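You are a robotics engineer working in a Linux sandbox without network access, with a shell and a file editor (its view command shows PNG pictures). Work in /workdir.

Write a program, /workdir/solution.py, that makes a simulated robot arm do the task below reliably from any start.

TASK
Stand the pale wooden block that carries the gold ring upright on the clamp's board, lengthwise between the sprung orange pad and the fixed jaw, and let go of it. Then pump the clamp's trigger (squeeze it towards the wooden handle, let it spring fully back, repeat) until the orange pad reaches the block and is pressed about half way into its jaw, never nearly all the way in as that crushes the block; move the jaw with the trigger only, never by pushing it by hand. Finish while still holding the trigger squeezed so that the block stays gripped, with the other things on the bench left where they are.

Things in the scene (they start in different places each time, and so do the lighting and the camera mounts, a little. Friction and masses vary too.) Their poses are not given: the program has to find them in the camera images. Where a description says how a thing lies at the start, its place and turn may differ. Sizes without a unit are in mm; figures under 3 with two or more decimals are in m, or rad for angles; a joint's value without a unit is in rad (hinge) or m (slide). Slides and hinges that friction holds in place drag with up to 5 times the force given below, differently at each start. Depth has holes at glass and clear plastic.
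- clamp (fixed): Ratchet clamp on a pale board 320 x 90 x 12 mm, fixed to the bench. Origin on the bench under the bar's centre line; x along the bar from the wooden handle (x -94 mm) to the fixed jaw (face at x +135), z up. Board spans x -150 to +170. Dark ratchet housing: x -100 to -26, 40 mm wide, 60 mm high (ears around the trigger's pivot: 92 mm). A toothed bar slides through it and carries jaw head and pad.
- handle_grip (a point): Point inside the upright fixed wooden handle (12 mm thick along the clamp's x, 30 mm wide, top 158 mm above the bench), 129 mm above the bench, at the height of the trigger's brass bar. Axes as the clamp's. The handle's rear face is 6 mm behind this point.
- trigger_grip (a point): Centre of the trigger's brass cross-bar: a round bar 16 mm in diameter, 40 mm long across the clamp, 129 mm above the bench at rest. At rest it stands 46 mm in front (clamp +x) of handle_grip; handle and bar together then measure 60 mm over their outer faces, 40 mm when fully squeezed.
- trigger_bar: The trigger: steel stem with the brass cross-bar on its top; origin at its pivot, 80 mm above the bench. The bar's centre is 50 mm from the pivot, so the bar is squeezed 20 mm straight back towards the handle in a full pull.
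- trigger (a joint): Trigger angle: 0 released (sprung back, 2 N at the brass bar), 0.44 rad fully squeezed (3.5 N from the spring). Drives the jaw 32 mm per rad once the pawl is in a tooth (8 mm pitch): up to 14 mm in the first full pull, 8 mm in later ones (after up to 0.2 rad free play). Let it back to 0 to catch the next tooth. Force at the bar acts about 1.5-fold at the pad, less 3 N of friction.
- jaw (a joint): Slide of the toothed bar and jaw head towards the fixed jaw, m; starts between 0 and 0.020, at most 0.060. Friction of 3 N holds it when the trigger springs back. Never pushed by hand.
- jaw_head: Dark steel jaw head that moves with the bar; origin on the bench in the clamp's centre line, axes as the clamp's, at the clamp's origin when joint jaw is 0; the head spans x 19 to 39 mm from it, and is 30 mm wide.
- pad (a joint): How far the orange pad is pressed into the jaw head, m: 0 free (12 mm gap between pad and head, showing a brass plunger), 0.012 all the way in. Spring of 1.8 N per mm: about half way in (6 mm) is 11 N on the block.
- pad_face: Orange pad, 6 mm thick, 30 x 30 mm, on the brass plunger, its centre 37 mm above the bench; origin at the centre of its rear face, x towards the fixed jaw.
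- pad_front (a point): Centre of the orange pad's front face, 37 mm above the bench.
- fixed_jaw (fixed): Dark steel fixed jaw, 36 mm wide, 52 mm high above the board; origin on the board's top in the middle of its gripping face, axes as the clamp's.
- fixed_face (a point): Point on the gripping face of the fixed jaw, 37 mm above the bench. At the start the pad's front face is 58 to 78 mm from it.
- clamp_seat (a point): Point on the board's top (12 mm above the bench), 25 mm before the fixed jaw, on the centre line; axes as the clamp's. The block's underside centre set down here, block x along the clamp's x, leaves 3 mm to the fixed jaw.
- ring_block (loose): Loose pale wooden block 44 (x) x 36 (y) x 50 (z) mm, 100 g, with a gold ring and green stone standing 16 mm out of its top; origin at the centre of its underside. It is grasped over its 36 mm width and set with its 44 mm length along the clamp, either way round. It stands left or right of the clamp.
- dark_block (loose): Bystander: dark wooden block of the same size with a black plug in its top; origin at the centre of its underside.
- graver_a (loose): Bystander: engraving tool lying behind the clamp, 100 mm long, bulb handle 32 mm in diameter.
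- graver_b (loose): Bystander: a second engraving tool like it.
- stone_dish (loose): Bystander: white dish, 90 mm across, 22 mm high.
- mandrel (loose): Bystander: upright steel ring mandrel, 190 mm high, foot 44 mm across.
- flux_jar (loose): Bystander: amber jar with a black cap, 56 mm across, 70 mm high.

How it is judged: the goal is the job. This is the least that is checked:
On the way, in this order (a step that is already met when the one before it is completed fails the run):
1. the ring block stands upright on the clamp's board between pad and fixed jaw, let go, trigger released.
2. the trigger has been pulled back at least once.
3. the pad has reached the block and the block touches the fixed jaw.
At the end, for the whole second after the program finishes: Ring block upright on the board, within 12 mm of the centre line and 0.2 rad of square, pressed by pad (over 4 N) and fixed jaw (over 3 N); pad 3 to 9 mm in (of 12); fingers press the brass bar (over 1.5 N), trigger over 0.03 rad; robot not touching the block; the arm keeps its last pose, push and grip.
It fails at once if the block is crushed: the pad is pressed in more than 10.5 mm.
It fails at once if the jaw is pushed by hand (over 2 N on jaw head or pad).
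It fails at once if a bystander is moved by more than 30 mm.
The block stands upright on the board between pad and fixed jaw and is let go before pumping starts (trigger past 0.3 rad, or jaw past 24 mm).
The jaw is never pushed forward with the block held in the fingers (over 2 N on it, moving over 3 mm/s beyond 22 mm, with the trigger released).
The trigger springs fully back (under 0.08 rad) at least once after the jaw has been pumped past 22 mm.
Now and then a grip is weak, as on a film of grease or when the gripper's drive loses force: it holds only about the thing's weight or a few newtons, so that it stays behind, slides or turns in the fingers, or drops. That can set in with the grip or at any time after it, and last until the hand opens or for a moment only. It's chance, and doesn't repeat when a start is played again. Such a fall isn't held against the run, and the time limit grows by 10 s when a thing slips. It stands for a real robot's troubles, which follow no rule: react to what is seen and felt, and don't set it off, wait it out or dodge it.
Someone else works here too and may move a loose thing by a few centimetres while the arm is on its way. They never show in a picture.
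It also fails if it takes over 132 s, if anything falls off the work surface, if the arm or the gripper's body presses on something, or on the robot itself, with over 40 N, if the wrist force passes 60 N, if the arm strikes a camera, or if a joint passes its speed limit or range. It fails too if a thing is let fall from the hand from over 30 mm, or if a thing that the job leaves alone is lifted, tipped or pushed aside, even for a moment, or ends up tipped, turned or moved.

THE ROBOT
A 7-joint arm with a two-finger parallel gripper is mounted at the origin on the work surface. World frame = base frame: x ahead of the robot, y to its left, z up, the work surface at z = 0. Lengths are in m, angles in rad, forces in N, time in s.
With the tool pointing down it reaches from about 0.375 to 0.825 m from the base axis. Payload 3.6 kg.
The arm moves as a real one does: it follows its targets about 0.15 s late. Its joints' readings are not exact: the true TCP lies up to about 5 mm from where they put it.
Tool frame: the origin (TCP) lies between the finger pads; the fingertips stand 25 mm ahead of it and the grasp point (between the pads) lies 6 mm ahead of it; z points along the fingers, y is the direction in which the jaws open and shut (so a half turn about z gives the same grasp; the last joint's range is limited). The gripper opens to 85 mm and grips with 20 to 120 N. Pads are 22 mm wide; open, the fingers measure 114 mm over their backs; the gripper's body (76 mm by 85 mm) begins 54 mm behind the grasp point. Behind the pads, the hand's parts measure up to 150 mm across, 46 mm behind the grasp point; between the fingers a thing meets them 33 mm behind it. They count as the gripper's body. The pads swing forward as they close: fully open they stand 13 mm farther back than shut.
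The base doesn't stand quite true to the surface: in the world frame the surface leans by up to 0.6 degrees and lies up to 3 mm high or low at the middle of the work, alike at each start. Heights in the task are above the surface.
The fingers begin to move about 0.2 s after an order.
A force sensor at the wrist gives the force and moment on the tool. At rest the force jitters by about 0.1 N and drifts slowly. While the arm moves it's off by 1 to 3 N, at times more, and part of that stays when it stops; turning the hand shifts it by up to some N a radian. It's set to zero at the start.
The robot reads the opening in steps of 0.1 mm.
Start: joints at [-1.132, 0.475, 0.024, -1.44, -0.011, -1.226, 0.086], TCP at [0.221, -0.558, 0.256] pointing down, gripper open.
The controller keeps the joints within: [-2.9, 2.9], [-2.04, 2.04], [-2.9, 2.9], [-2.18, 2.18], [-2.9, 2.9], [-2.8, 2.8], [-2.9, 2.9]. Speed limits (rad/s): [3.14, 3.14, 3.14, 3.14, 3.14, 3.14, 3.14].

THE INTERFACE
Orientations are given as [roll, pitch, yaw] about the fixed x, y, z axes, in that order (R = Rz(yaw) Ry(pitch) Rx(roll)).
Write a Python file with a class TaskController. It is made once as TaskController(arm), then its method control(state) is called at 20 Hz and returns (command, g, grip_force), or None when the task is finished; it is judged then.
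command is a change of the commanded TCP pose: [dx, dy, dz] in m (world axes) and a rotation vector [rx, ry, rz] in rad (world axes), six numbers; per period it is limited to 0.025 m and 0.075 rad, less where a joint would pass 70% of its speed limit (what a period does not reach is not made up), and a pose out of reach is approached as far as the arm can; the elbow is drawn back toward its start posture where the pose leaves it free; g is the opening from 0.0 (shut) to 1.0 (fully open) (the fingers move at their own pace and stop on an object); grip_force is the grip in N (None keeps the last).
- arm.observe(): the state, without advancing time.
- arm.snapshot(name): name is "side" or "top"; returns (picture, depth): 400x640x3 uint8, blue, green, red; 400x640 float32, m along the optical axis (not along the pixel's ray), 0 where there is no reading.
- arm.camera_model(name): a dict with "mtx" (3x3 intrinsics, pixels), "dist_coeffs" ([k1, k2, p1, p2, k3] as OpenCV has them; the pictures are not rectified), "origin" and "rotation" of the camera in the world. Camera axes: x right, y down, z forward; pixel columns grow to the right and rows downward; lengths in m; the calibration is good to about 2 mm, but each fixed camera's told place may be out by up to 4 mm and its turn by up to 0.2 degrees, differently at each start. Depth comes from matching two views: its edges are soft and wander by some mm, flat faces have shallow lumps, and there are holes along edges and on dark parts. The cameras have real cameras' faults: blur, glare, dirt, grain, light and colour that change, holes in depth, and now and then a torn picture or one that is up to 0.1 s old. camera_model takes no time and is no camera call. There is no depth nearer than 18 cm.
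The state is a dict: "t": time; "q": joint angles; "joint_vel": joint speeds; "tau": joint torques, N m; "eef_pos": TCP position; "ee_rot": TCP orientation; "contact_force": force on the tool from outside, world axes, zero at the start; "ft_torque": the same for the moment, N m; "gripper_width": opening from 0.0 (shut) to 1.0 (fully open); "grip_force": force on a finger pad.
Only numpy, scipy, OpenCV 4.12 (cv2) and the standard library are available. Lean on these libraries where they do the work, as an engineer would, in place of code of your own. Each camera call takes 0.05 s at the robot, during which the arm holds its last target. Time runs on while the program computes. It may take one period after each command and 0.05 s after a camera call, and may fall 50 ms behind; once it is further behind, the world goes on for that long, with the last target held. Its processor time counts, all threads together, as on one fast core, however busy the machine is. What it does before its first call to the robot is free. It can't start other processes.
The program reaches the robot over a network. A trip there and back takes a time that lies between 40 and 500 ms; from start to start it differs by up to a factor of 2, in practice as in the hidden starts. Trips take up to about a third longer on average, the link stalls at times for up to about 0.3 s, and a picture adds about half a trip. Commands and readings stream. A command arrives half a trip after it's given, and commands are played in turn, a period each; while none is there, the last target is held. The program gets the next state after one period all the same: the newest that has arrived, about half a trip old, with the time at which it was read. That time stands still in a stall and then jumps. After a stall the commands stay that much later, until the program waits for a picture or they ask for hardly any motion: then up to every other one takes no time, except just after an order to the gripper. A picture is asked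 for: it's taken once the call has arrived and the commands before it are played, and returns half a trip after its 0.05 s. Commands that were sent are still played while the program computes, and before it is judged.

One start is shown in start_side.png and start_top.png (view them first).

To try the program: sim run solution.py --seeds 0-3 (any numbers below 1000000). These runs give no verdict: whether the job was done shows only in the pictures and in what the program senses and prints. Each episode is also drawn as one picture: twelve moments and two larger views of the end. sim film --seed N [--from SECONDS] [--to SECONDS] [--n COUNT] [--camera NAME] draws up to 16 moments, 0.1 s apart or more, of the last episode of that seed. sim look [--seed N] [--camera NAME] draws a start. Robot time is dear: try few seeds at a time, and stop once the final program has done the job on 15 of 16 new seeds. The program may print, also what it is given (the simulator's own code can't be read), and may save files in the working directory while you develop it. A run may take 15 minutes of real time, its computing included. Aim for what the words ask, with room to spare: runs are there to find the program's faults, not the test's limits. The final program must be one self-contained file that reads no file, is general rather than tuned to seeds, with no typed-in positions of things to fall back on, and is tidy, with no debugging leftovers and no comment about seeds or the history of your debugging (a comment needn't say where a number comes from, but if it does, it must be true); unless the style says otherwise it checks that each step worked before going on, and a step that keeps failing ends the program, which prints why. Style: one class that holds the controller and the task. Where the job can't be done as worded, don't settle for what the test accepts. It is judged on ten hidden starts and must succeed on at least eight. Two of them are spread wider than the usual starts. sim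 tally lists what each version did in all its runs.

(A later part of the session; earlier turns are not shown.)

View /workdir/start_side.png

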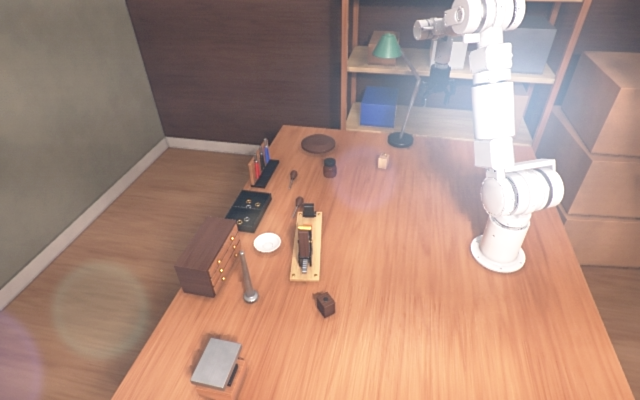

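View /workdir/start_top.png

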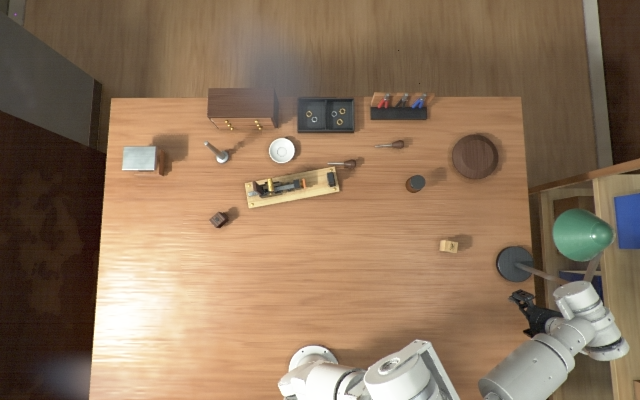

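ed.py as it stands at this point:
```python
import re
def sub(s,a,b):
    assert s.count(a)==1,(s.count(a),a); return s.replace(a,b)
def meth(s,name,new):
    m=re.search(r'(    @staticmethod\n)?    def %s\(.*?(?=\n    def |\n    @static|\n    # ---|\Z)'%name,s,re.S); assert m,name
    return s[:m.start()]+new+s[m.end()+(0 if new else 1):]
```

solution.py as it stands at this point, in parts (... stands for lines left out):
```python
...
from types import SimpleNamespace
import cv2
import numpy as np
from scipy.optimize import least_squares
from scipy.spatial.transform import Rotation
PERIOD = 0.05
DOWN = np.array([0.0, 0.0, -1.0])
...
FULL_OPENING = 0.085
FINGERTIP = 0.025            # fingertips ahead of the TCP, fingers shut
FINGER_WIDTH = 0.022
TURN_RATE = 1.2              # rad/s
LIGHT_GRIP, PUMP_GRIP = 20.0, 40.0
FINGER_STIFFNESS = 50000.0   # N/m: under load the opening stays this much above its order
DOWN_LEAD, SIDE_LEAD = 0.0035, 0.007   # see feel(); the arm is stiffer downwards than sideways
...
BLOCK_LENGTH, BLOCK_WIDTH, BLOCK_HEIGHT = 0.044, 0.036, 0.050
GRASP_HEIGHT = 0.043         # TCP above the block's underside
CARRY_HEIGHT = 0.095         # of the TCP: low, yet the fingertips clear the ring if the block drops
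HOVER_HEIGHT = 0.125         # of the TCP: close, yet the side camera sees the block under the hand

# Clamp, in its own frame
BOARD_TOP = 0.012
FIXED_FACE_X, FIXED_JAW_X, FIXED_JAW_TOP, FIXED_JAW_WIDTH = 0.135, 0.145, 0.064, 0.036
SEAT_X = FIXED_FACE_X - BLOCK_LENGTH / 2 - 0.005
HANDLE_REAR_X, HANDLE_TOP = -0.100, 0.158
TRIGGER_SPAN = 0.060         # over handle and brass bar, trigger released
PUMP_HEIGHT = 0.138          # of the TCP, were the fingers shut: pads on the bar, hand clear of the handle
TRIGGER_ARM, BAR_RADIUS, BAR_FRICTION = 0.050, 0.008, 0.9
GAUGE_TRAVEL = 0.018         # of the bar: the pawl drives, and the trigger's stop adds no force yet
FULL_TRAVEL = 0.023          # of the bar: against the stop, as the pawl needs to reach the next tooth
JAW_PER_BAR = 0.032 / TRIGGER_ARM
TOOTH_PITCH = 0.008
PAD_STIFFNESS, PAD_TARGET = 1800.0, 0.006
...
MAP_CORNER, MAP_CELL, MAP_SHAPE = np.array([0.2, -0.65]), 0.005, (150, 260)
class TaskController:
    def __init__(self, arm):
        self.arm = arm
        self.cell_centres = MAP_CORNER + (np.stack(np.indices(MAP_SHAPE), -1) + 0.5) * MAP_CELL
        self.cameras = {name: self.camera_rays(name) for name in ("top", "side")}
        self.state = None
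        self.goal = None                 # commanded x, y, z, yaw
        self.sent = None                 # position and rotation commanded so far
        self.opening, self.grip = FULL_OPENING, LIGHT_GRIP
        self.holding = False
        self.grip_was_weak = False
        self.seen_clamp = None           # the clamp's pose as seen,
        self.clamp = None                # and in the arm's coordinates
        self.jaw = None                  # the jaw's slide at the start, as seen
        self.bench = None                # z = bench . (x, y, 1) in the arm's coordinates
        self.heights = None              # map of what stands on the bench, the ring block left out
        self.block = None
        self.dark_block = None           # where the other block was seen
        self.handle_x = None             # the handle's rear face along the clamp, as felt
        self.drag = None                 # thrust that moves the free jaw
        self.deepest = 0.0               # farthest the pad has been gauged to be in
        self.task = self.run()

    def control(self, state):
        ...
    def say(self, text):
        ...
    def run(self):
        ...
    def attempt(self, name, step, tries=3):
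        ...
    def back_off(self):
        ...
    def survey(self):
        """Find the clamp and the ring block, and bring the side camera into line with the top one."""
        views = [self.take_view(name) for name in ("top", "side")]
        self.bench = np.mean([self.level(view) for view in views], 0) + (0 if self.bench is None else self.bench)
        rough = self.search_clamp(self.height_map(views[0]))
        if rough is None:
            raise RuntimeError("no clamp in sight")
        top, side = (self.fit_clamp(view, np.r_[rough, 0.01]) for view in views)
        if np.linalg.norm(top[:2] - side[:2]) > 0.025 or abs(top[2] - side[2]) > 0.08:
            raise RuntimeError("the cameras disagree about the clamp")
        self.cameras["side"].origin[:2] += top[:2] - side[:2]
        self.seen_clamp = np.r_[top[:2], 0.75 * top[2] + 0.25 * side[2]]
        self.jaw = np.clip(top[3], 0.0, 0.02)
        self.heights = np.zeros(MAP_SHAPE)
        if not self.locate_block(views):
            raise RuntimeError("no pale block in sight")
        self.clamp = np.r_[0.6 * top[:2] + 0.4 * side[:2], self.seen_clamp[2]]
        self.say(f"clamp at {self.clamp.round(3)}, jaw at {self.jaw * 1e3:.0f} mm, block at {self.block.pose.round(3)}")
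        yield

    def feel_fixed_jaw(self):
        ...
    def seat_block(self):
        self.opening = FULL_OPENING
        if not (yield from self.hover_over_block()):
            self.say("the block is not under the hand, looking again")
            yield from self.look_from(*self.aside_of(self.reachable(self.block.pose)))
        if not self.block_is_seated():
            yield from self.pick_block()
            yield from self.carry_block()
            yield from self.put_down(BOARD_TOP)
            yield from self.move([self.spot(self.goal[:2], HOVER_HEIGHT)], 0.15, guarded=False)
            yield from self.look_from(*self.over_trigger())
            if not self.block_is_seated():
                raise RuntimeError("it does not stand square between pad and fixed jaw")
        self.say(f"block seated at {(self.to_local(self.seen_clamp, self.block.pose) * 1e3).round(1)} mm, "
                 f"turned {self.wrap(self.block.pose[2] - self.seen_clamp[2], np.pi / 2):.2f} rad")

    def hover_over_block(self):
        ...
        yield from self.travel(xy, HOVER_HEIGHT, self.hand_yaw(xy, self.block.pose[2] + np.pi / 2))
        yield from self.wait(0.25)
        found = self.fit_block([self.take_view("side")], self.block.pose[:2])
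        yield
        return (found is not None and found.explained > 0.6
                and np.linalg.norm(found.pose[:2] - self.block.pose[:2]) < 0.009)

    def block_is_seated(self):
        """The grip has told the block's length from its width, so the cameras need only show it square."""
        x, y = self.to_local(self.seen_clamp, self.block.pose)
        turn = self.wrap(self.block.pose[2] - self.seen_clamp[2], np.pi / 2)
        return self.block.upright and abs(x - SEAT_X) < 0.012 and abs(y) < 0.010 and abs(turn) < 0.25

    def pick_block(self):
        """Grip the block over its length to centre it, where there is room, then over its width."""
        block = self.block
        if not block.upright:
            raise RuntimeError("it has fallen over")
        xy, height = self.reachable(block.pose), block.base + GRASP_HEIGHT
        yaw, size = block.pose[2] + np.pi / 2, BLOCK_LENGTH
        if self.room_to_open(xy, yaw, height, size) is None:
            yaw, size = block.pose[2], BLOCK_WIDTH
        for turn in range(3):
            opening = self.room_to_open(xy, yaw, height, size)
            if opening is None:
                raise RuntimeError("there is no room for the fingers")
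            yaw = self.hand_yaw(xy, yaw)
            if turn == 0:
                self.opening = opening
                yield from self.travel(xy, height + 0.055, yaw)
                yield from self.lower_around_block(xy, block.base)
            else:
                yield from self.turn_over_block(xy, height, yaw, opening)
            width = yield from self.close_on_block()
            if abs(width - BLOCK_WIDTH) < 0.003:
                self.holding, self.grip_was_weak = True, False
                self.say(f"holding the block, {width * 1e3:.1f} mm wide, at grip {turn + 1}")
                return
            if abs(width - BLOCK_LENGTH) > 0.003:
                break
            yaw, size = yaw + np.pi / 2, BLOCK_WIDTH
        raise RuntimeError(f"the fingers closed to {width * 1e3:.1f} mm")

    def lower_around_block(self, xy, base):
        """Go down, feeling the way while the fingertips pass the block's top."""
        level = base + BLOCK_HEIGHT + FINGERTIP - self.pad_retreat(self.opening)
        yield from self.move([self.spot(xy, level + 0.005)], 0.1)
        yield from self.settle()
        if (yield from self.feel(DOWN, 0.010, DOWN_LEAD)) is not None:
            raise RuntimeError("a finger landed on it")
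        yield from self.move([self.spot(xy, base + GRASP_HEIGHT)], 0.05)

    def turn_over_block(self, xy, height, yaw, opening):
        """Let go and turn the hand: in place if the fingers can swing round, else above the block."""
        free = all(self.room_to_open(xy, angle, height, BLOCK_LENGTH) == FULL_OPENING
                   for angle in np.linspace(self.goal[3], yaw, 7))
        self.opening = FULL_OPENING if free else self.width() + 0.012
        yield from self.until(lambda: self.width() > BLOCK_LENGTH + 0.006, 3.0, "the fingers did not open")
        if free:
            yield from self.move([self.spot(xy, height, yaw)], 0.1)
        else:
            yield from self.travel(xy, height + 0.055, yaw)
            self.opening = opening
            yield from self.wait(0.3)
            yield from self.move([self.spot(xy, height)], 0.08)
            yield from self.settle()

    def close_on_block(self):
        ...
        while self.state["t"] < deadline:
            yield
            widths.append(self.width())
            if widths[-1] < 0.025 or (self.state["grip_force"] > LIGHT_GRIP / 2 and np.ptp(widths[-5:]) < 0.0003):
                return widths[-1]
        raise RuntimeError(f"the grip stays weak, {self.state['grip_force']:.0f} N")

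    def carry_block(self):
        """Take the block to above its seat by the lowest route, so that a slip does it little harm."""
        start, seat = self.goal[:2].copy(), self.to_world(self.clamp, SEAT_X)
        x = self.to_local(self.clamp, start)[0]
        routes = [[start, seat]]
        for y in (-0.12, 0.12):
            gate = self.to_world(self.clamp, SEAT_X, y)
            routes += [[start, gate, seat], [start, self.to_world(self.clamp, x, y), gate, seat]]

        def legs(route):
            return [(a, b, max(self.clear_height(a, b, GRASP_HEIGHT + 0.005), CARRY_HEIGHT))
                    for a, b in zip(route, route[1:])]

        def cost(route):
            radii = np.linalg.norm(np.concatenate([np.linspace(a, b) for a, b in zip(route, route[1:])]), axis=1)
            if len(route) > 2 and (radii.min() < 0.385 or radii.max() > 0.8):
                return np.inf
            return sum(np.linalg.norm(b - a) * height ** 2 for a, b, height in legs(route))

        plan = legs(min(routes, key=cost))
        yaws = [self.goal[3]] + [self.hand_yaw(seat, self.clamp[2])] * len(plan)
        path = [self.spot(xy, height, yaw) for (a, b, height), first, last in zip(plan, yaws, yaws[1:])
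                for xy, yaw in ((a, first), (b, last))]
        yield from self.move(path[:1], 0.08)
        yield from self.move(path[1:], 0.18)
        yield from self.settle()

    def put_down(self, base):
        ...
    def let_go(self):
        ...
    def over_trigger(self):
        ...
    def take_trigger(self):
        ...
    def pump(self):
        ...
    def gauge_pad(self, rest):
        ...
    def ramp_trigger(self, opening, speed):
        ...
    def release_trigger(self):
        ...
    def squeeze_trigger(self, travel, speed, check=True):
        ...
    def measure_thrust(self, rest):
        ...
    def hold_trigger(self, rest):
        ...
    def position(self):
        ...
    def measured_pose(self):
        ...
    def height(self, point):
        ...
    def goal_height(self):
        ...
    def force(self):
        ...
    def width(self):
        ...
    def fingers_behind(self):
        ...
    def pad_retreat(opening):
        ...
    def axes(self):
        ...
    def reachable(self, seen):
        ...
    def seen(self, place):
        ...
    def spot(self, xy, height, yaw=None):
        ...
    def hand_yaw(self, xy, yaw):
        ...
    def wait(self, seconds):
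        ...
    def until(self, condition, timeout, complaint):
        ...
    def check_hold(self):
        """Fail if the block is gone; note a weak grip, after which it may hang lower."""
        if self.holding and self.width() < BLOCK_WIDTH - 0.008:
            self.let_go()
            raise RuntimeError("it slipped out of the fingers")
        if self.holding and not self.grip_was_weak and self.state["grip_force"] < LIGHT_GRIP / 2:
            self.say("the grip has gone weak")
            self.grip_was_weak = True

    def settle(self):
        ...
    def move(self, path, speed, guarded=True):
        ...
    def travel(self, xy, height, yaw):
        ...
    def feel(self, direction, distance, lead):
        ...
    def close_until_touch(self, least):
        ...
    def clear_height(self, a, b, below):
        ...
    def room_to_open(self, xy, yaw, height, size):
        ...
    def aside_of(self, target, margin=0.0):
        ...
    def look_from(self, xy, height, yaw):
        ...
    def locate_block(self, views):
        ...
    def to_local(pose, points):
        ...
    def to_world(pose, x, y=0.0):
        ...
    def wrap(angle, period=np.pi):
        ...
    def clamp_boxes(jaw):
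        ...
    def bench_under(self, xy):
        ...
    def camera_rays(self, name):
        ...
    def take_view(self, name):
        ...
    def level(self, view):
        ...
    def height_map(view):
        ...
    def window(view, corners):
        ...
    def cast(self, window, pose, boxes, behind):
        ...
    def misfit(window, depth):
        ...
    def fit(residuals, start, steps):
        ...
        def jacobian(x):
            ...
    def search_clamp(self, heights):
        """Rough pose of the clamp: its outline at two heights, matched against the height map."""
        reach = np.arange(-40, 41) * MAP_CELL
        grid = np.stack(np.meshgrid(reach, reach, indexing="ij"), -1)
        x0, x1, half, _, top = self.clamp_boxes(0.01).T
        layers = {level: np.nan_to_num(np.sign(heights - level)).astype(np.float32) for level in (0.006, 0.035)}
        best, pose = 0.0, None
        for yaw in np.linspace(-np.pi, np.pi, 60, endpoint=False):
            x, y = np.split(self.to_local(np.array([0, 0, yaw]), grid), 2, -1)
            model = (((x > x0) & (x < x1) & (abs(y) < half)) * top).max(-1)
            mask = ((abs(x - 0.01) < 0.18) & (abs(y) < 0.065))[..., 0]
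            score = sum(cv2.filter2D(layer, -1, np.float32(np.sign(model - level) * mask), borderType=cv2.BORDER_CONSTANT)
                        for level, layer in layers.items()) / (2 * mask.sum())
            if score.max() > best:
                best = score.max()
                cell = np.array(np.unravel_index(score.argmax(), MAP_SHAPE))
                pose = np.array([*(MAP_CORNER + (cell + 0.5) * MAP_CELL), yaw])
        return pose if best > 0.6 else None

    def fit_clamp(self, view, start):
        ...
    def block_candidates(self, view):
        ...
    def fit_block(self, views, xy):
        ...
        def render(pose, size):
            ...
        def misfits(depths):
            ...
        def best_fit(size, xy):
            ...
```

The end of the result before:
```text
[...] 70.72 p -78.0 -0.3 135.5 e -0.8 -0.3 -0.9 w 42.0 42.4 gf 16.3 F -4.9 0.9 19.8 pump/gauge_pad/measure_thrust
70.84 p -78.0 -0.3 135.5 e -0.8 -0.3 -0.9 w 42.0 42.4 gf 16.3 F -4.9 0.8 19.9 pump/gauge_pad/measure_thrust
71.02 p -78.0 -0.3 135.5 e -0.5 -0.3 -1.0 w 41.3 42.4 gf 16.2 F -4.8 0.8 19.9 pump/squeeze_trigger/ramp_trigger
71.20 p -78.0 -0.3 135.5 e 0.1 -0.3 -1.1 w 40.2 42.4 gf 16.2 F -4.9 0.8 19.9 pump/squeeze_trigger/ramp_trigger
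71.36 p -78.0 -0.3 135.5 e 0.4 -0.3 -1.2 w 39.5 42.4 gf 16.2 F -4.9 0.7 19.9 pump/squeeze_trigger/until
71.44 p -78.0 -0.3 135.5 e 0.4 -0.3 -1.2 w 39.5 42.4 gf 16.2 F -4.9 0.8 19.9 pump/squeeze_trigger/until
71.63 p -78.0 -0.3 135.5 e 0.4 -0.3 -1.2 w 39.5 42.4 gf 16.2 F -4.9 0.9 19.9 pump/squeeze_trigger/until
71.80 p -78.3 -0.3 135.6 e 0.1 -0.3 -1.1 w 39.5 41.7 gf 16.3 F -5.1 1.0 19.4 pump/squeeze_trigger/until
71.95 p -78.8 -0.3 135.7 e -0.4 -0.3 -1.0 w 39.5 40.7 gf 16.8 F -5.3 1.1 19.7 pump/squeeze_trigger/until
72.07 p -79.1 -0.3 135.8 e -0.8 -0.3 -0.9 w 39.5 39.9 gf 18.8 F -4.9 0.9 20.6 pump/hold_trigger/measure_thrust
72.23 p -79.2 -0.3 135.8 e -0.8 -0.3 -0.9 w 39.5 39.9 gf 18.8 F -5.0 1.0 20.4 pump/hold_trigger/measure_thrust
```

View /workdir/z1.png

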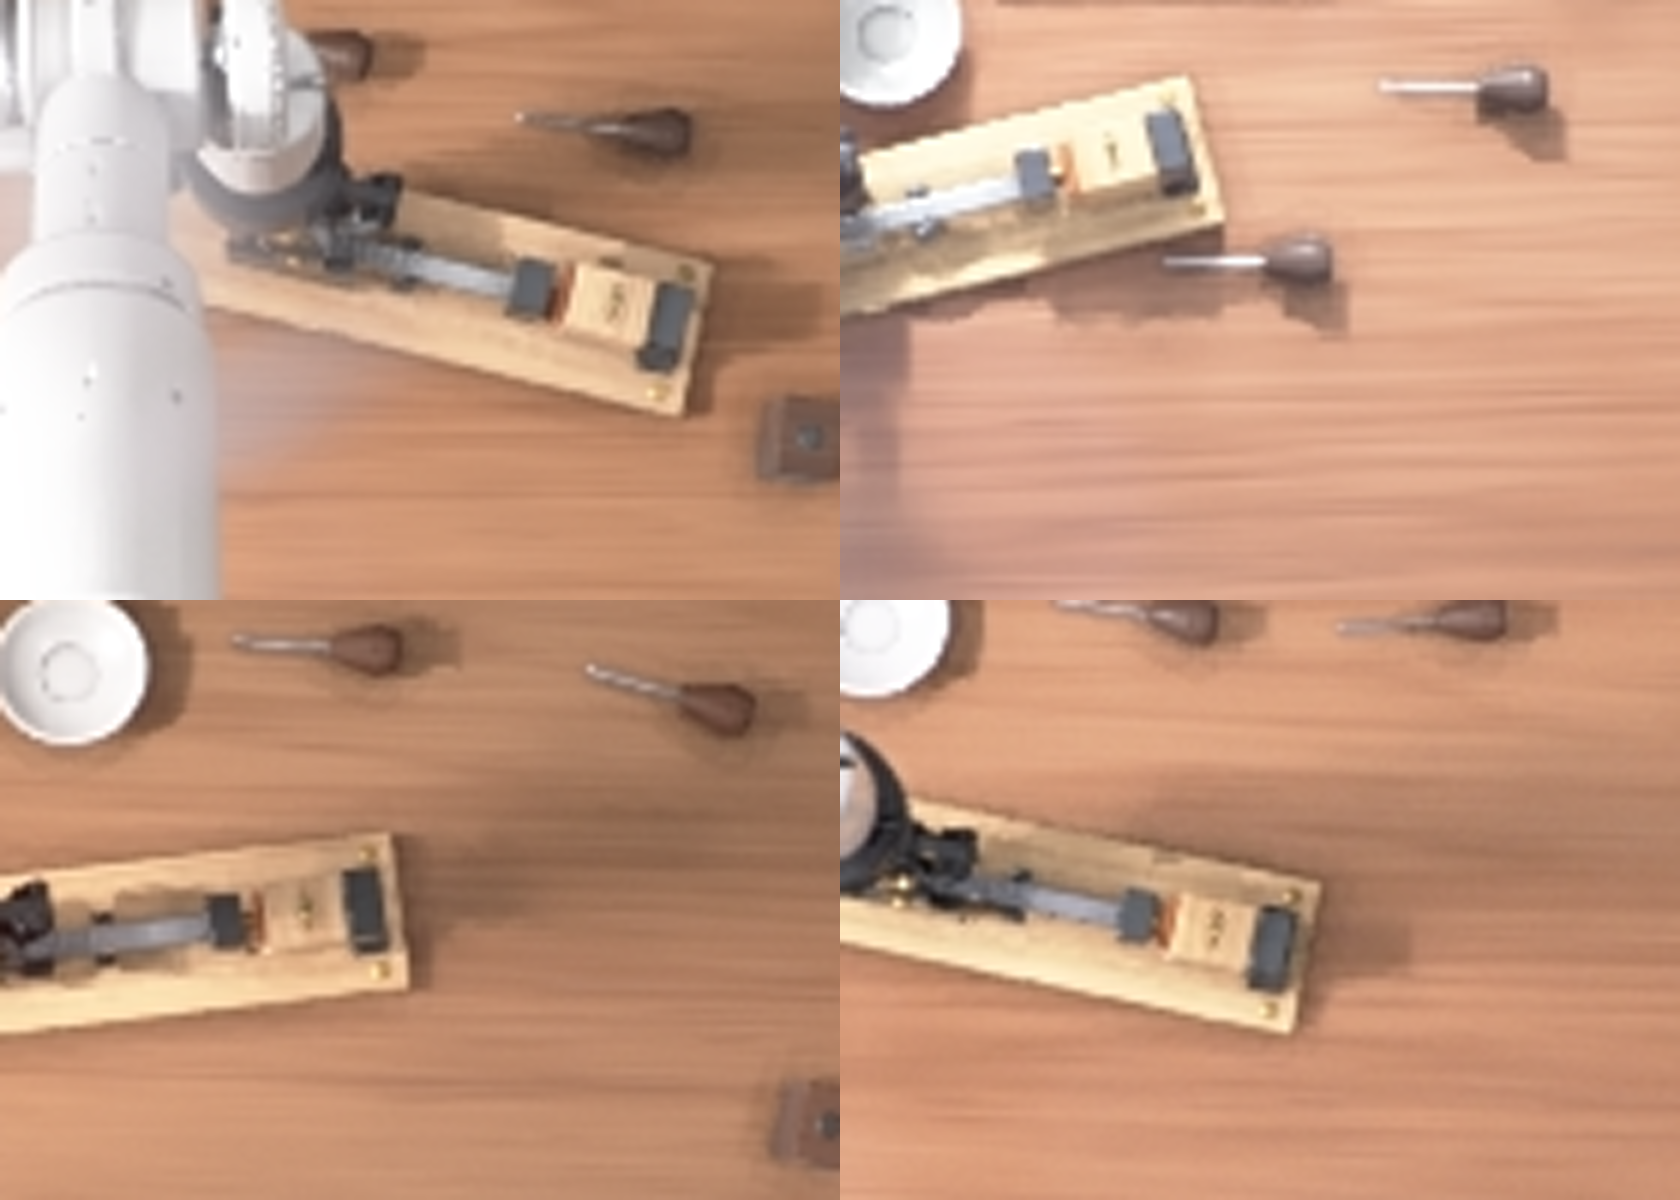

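```bash
cd /workdir; python3 - <<'E'
from ed import *
s=open('solution.py').read()
s=sub(s,"SEAT_X = FIXED_FACE_X - BLOCK_LENGTH / 2 - 0.005","SEAT_X = FIXED_FACE_X - BLOCK_LENGTH / 2 - 0.007   # the middle of the narrowest gap the pad may leave")
s=sub(s,"""self.state["grip_force"] < LIGHT_GRIP / 2:
            self.say("the grip has""","""self.state["grip_force"] < 0.85 * LIGHT_GRIP:
            self.say("the grip has""")
s=sub(s,"self.bench = None                # z","self.bench = np.zeros(3)         # z")
s=sub(s,"self.bench = np.mean([self.level(view) for view in views], 0) + (0 if self.bench is None else self.bench)\n        rough = self.search_clamp(self.height_map(views[0]))",
"self.bench += np.mean([self.level(view) for view in views], 0)\n        from_top, from_side = map(self.height_map, views)\n        rough = self.search_clamp(np.where(np.isnan(from_top), from_side, from_top))")
s=sub(s,"best > 0.6 else None","best > 0.5 else None")
s=sub(s,"        self.grip_was_weak = False\n        self.seen_clamp","        self.grip_was_weak = False\n        self.placed = False              # the hand has set the block on its seat\n        self.seen_clamp")
s=sub(s,"""            yield from self.pick_block()
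            yield from self.carry_block()
            yield from self.put_down(BOARD_TOP)
""","""            self.placed = False
            off_centre = yield from self.pick_block()
            yield from self.carry_block(off_centre)
            yield from self.put_down(BOARD_TOP)
            self.placed = True
""")
s=meth(s,'block_is_seated','''    def block_is_seated(self):
        """The hand sets the block more exactly than the cameras see it, so this only looks for mishaps."""
        x, y = self.to_local(self.seen_clamp, self.block.pose)
        turn = self.wrap(self.block.pose[2] - self.seen_clamp[2], np.pi / 2)
        return self.placed and self.block.upright and abs(x - SEAT_X) < 0.012 and abs(y) < 0.011 and abs(turn) < 0.4
''')
s=meth(s,'pick_block','''    def pick_block(self):
        """Grip the block over its length to centre it, where there is room, then over its width.

        Returns how far the block's centre lies from the TCP along the tool's x axis.
        """
        block = self.block
        if not block.upright:
            raise RuntimeError("it has fallen over")
        xy, height = self.reachable(block.pose), block.base + GRASP_HEIGHT
        yaw = block.pose[2]
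        if block.base:                           # on the board, only a grip across the clamp fits
            yaw = self.clamp[2] + self.wrap(yaw - self.clamp[2], np.pi / 2)
        centring = not block.base and self.room_to_open(xy, yaw + np.pi / 2, height, BLOCK_LENGTH) is not None
        yaw, size = (yaw + np.pi / 2, BLOCK_LENGTH) if centring else (yaw, BLOCK_WIDTH)
        centre = None
        for grips in range(3):
            opening = self.room_to_open(xy, yaw, height, size)
            if opening is None:
                raise RuntimeError("there is no room for the fingers")
            yaw = self.hand_yaw(xy, yaw)
            if grips == 0:
                self.opening = opening
                yield from self.travel(xy, height + 0.055, yaw)
                yield from self.lower_around_block(xy, block.base)
            else:
                yield from self.turn_over_block(xy, height, yaw, opening)
            width = yield from self.close_on_block()
            yaw += np.pi / 2
            if abs(width - BLOCK_LENGTH) < 0.003:
                centre, size = self.position(), BLOCK_WIDTH
            elif abs(width - BLOCK_WIDTH) > 0.003:
                break
            elif centre is None and centring and self.room_to_open(xy, yaw, height, BLOCK_LENGTH):
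                size = BLOCK_LENGTH              # the cameras took its width for its length
            else:
                self.holding, self.grip_was_weak = True, False
                self.say(f"holding the block, {width * 1e3:.1f} mm wide, at grip {grips + 1}")
                return 0.0 if centre is None else self.to_local(np.r_[self.position()[:2], self.goal[3]], centre)[0]
        raise RuntimeError(f"the fingers closed to {width * 1e3:.1f} mm")
''')
s=sub(s,"def carry_block(self):","def carry_block(self, off_centre):")
s=sub(s,"""        x = self.to_local(self.clamp, start)[0]
""","""        seat_yaw = self.hand_yaw(seat, self.clamp[2])
        seat = self.to_world(np.r_[seat, seat_yaw], -off_centre)
        x = self.to_local(self.clamp, start)[0]
""")
s=sub(s,"[self.hand_yaw(seat, self.clamp[2])] * len(plan)","[seat_yaw] * len(plan)")
s=sub(s,"""        self.opening = FULL_OPENING if free else self.width() + 0.012
        yield from self.until(lambda: self.width() > BLOCK_LENGTH + 0.006, 3.0, "the fingers did not open")""","""        clear = self.width() + 0.006
        self.opening = FULL_OPENING if free else clear + 0.006
        yield from self.until(lambda: self.width() > clear, 3.0, "the fingers did not open")""")
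open('solution.py','w').write(s)
E
cat > drop.py <<'E'

_B2=TaskController
class TaskController(_B2):
    left=None
    def control(s,st):
        r=super().control(st)
        if r is None: return r
        if s.left is None and s.holding and s.log[-1][0].count('carry_block') and WHEN(s.to_local(s.clamp,s.goal),s): s.left=8; s.say('DROP at %s'%(s.to_local(s.clamp,s.goal)*1e3).round())
        if s.left: s.left-=1; return r[0],.6,r[2]
        return r
E
mv data/run_* data/old
(cat solution.py devtail.py drop.py; echo "WHEN=lambda p,s: np.linalg.norm(p-[SEAT_X,0])<.2") > devA.py
(cat solution.py devtail.py drop.py; echo "WHEN=lambda p,s: np.linalg.norm(p-[SEAT_X,0])<.002") > devB.py
sim run devA.py --seeds 20,21; sim run devB.py --seeds 22,23
```

```text
seed 20: ran (54.83 s, 2.35 s of it while the program computed)
  peaks (forces smoothed over 0.04 s; joint_speed as a share of its limit): {'wrist_N': 21.23, 'joint_speed': 0.33}; upsets: ['ring_block was moved 26 mm at 17.2 s']
  printed:
    data/run_17403.pkl
       0.0 s  clamp at [ 0.511 -0.105 -1.568], jaw at 6 mm, block at [0.585 0.264 2.294]
      14.5 s  felt the clamp [-5.7 -3.6  5.2] mm from where it was seen
      18.9 s  the block is not under the hand, looking again
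      32.1 s  holding the block, 35.6 mm wide, at grip 2
      32.9 s  the grip has gone weak
      36.0 s  DROP at [ -54. -120.]
      37.3 s  could not seat the block: it slipped out of the fingers
      40.8 s  the block is not under the hand, looking again
      44.0 s  could not seat the block: it has fallen over
      44.8 s  the block is not under the hand, looking again
      47.3 s  could not seat the block: it has fallen over
      48.1 s  the block is not under the hand, looking again
      50.2 s  could not seat the block: it has fallen over
      51.0 s  the block is not under the hand, looking again
      53.2 s  could not seat the block: it has fallen over
      53.2 s  giving up: failed 5 times to seat the block
seed 21: ran (58.96 s, 3.23 s of it while the program computed)
  peaks (forces smoothed over 0.04 s; joint_speed as a share of its limit): {'wrist_N': 25.35, 'joint_speed': 0.37}
  printed:
    data/run_17402.pkl
       0.0 s  clamp at [ 0.531  0.057 -1.78 ], jaw at 1 mm, block at [0.562 0.304 2.124]
      19.6 s  felt the clamp [ 5.6 -2.4 -0. ] mm from where it was seen
      35.7 s  holding the block, 35.6 mm wide, at grip 2
      38.5 s  DROP at [ -46. -120.]
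      39.3 s  the grip has gone weak
      39.9 s  could not seat the block: it slipped out of the fingers
      43.4 s  the block is not under the hand, looking again
      46.8 s  could not seat the block: it has fallen over
      47.5 s  the block is not under the hand, looking again
      50.3 s  could not seat the block: it has fallen over
      51.0 s  the block is not under the hand, looking again
      53.8 s  could not seat the block: it has fallen over
      54.5 s  the block is not under the hand, looking again
      57.2 s  could not seat the block: it has fallen over
      57.2 s  giving up: failed 5 times to seat the block
seed 20 drawn, picture: /workdir/pics/film_28_20.png
seed 21 drawn, picture: /workdir/pics/film_28_21.png
2 run
seed 22: ran (96.91 s, 1.71 s of it while the program computed)
  peaks (forces smoothed over 0.04 s; joint_speed as a share of its limit): {'wrist_N': 31.43, 'joint_speed': 0.36}
  printed:
    data/run_19838.pkl
       0.0 s  clamp at [ 0.495  0.038 -1.504], jaw at 4 mm, block at [ 0.561 -0.294  2.657]
      21.6 s  felt the clamp [ 1.4 -0.5 -4.2] mm from where it was seen
      35.1 s  holding the block, 35.6 mm wide, at grip 2
      38.1 s  DROP at [108.   0.]
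      38.9 s  the grip has gone weak
      39.5 s  could not seat the block: it slipped out of the fingers
      40.2 s  the block is not under the hand, looking again
      50.9 s  holding the block, 36.0 mm wide, at grip 1
      59.7 s  set down 0.5 mm above the expected height
      66.0 s  block seated at [105.5   2.2] mm, turned 0.07 rad
      70.7 s  felt the handle 1.2 mm from where it was expected
      77.5 s  bar at 18.0 mm, thrust 8.1 N, pad 0.0 mm in
      82.2 s  bar at 18.0 mm, thrust 8.0 N, pad 0.0 mm in
      86.9 s  bar at 18.0 mm, thrust 8.3 N, pad 0.1 mm in
      91.6 s  bar at 18.0 mm, thrust 16.4 N, pad 4.6 mm in
      92.9 s  thrust 20.5 N against a drag of 8.1 N
      92.9 s  clamped on pull 5, holding the bar at 20.2 mm
       camera says pad in [6.9 7.8 8.5]
seed 23: ran (80.78 s, 1.69 s of it while the program computed)
  peaks (forces smoothed over 0.04 s; joint_speed as a share of its limit): {'wrist_N': 22.74, 'joint_speed': 0.39}; upsets: ['ring_block was moved 27 mm at 3.9 s']
  printed:
    data/run_19841.pkl
       0.0 s  clamp at [ 5.41e-01 -1.00e-03 -1.76e+00], jaw at 10 mm, block at [ 0.592 -0.273  1.714]
      15.8 s  felt the clamp [ 0.5 -3.7  1.6] mm from where it was seen
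      19.3 s  the block is not under the hand, looking again
      31.7 s  holding the block, 35.7 mm wide, at grip 2
      34.4 s  DROP at [108.   1.]
      34.9 s  the grip has gone weak
      35.5 s  could not seat the block: it slipped out of the fingers
      36.2 s  the block is not under the hand, looking again
      45.9 s  holding the block, 35.6 mm wide, at grip 1
      53.0 s  set down 0.5 mm above the expected height
      58.4 s  block seated at [105.7  -1.4] mm, turned -0.02 rad
      62.5 s  felt the handle 0.9 mm from where it was expected
      68.6 s  bar at 18.0 mm, thrust 9.3 N, pad 0.0 mm in
      72.6 s  bar at 18.0 mm, thrust 9.5 N, pad 0.1 mm in
      76.7 s  bar at 18.0 mm, thrust 17.7 N, pad 4.6 mm in
      77.8 s  thrust 21.4 N against a drag of 9.3 N
      77.8 s  clamped on pull 4, holding the bar at 20.1 mm
       camera says pad in [4.  6.  7.7]
seed 22 drawn, picture: /workdir/pics/film_30_22.png
seed 23 drawn, picture: /workdir/pics/film_30_23.png
2 run
```

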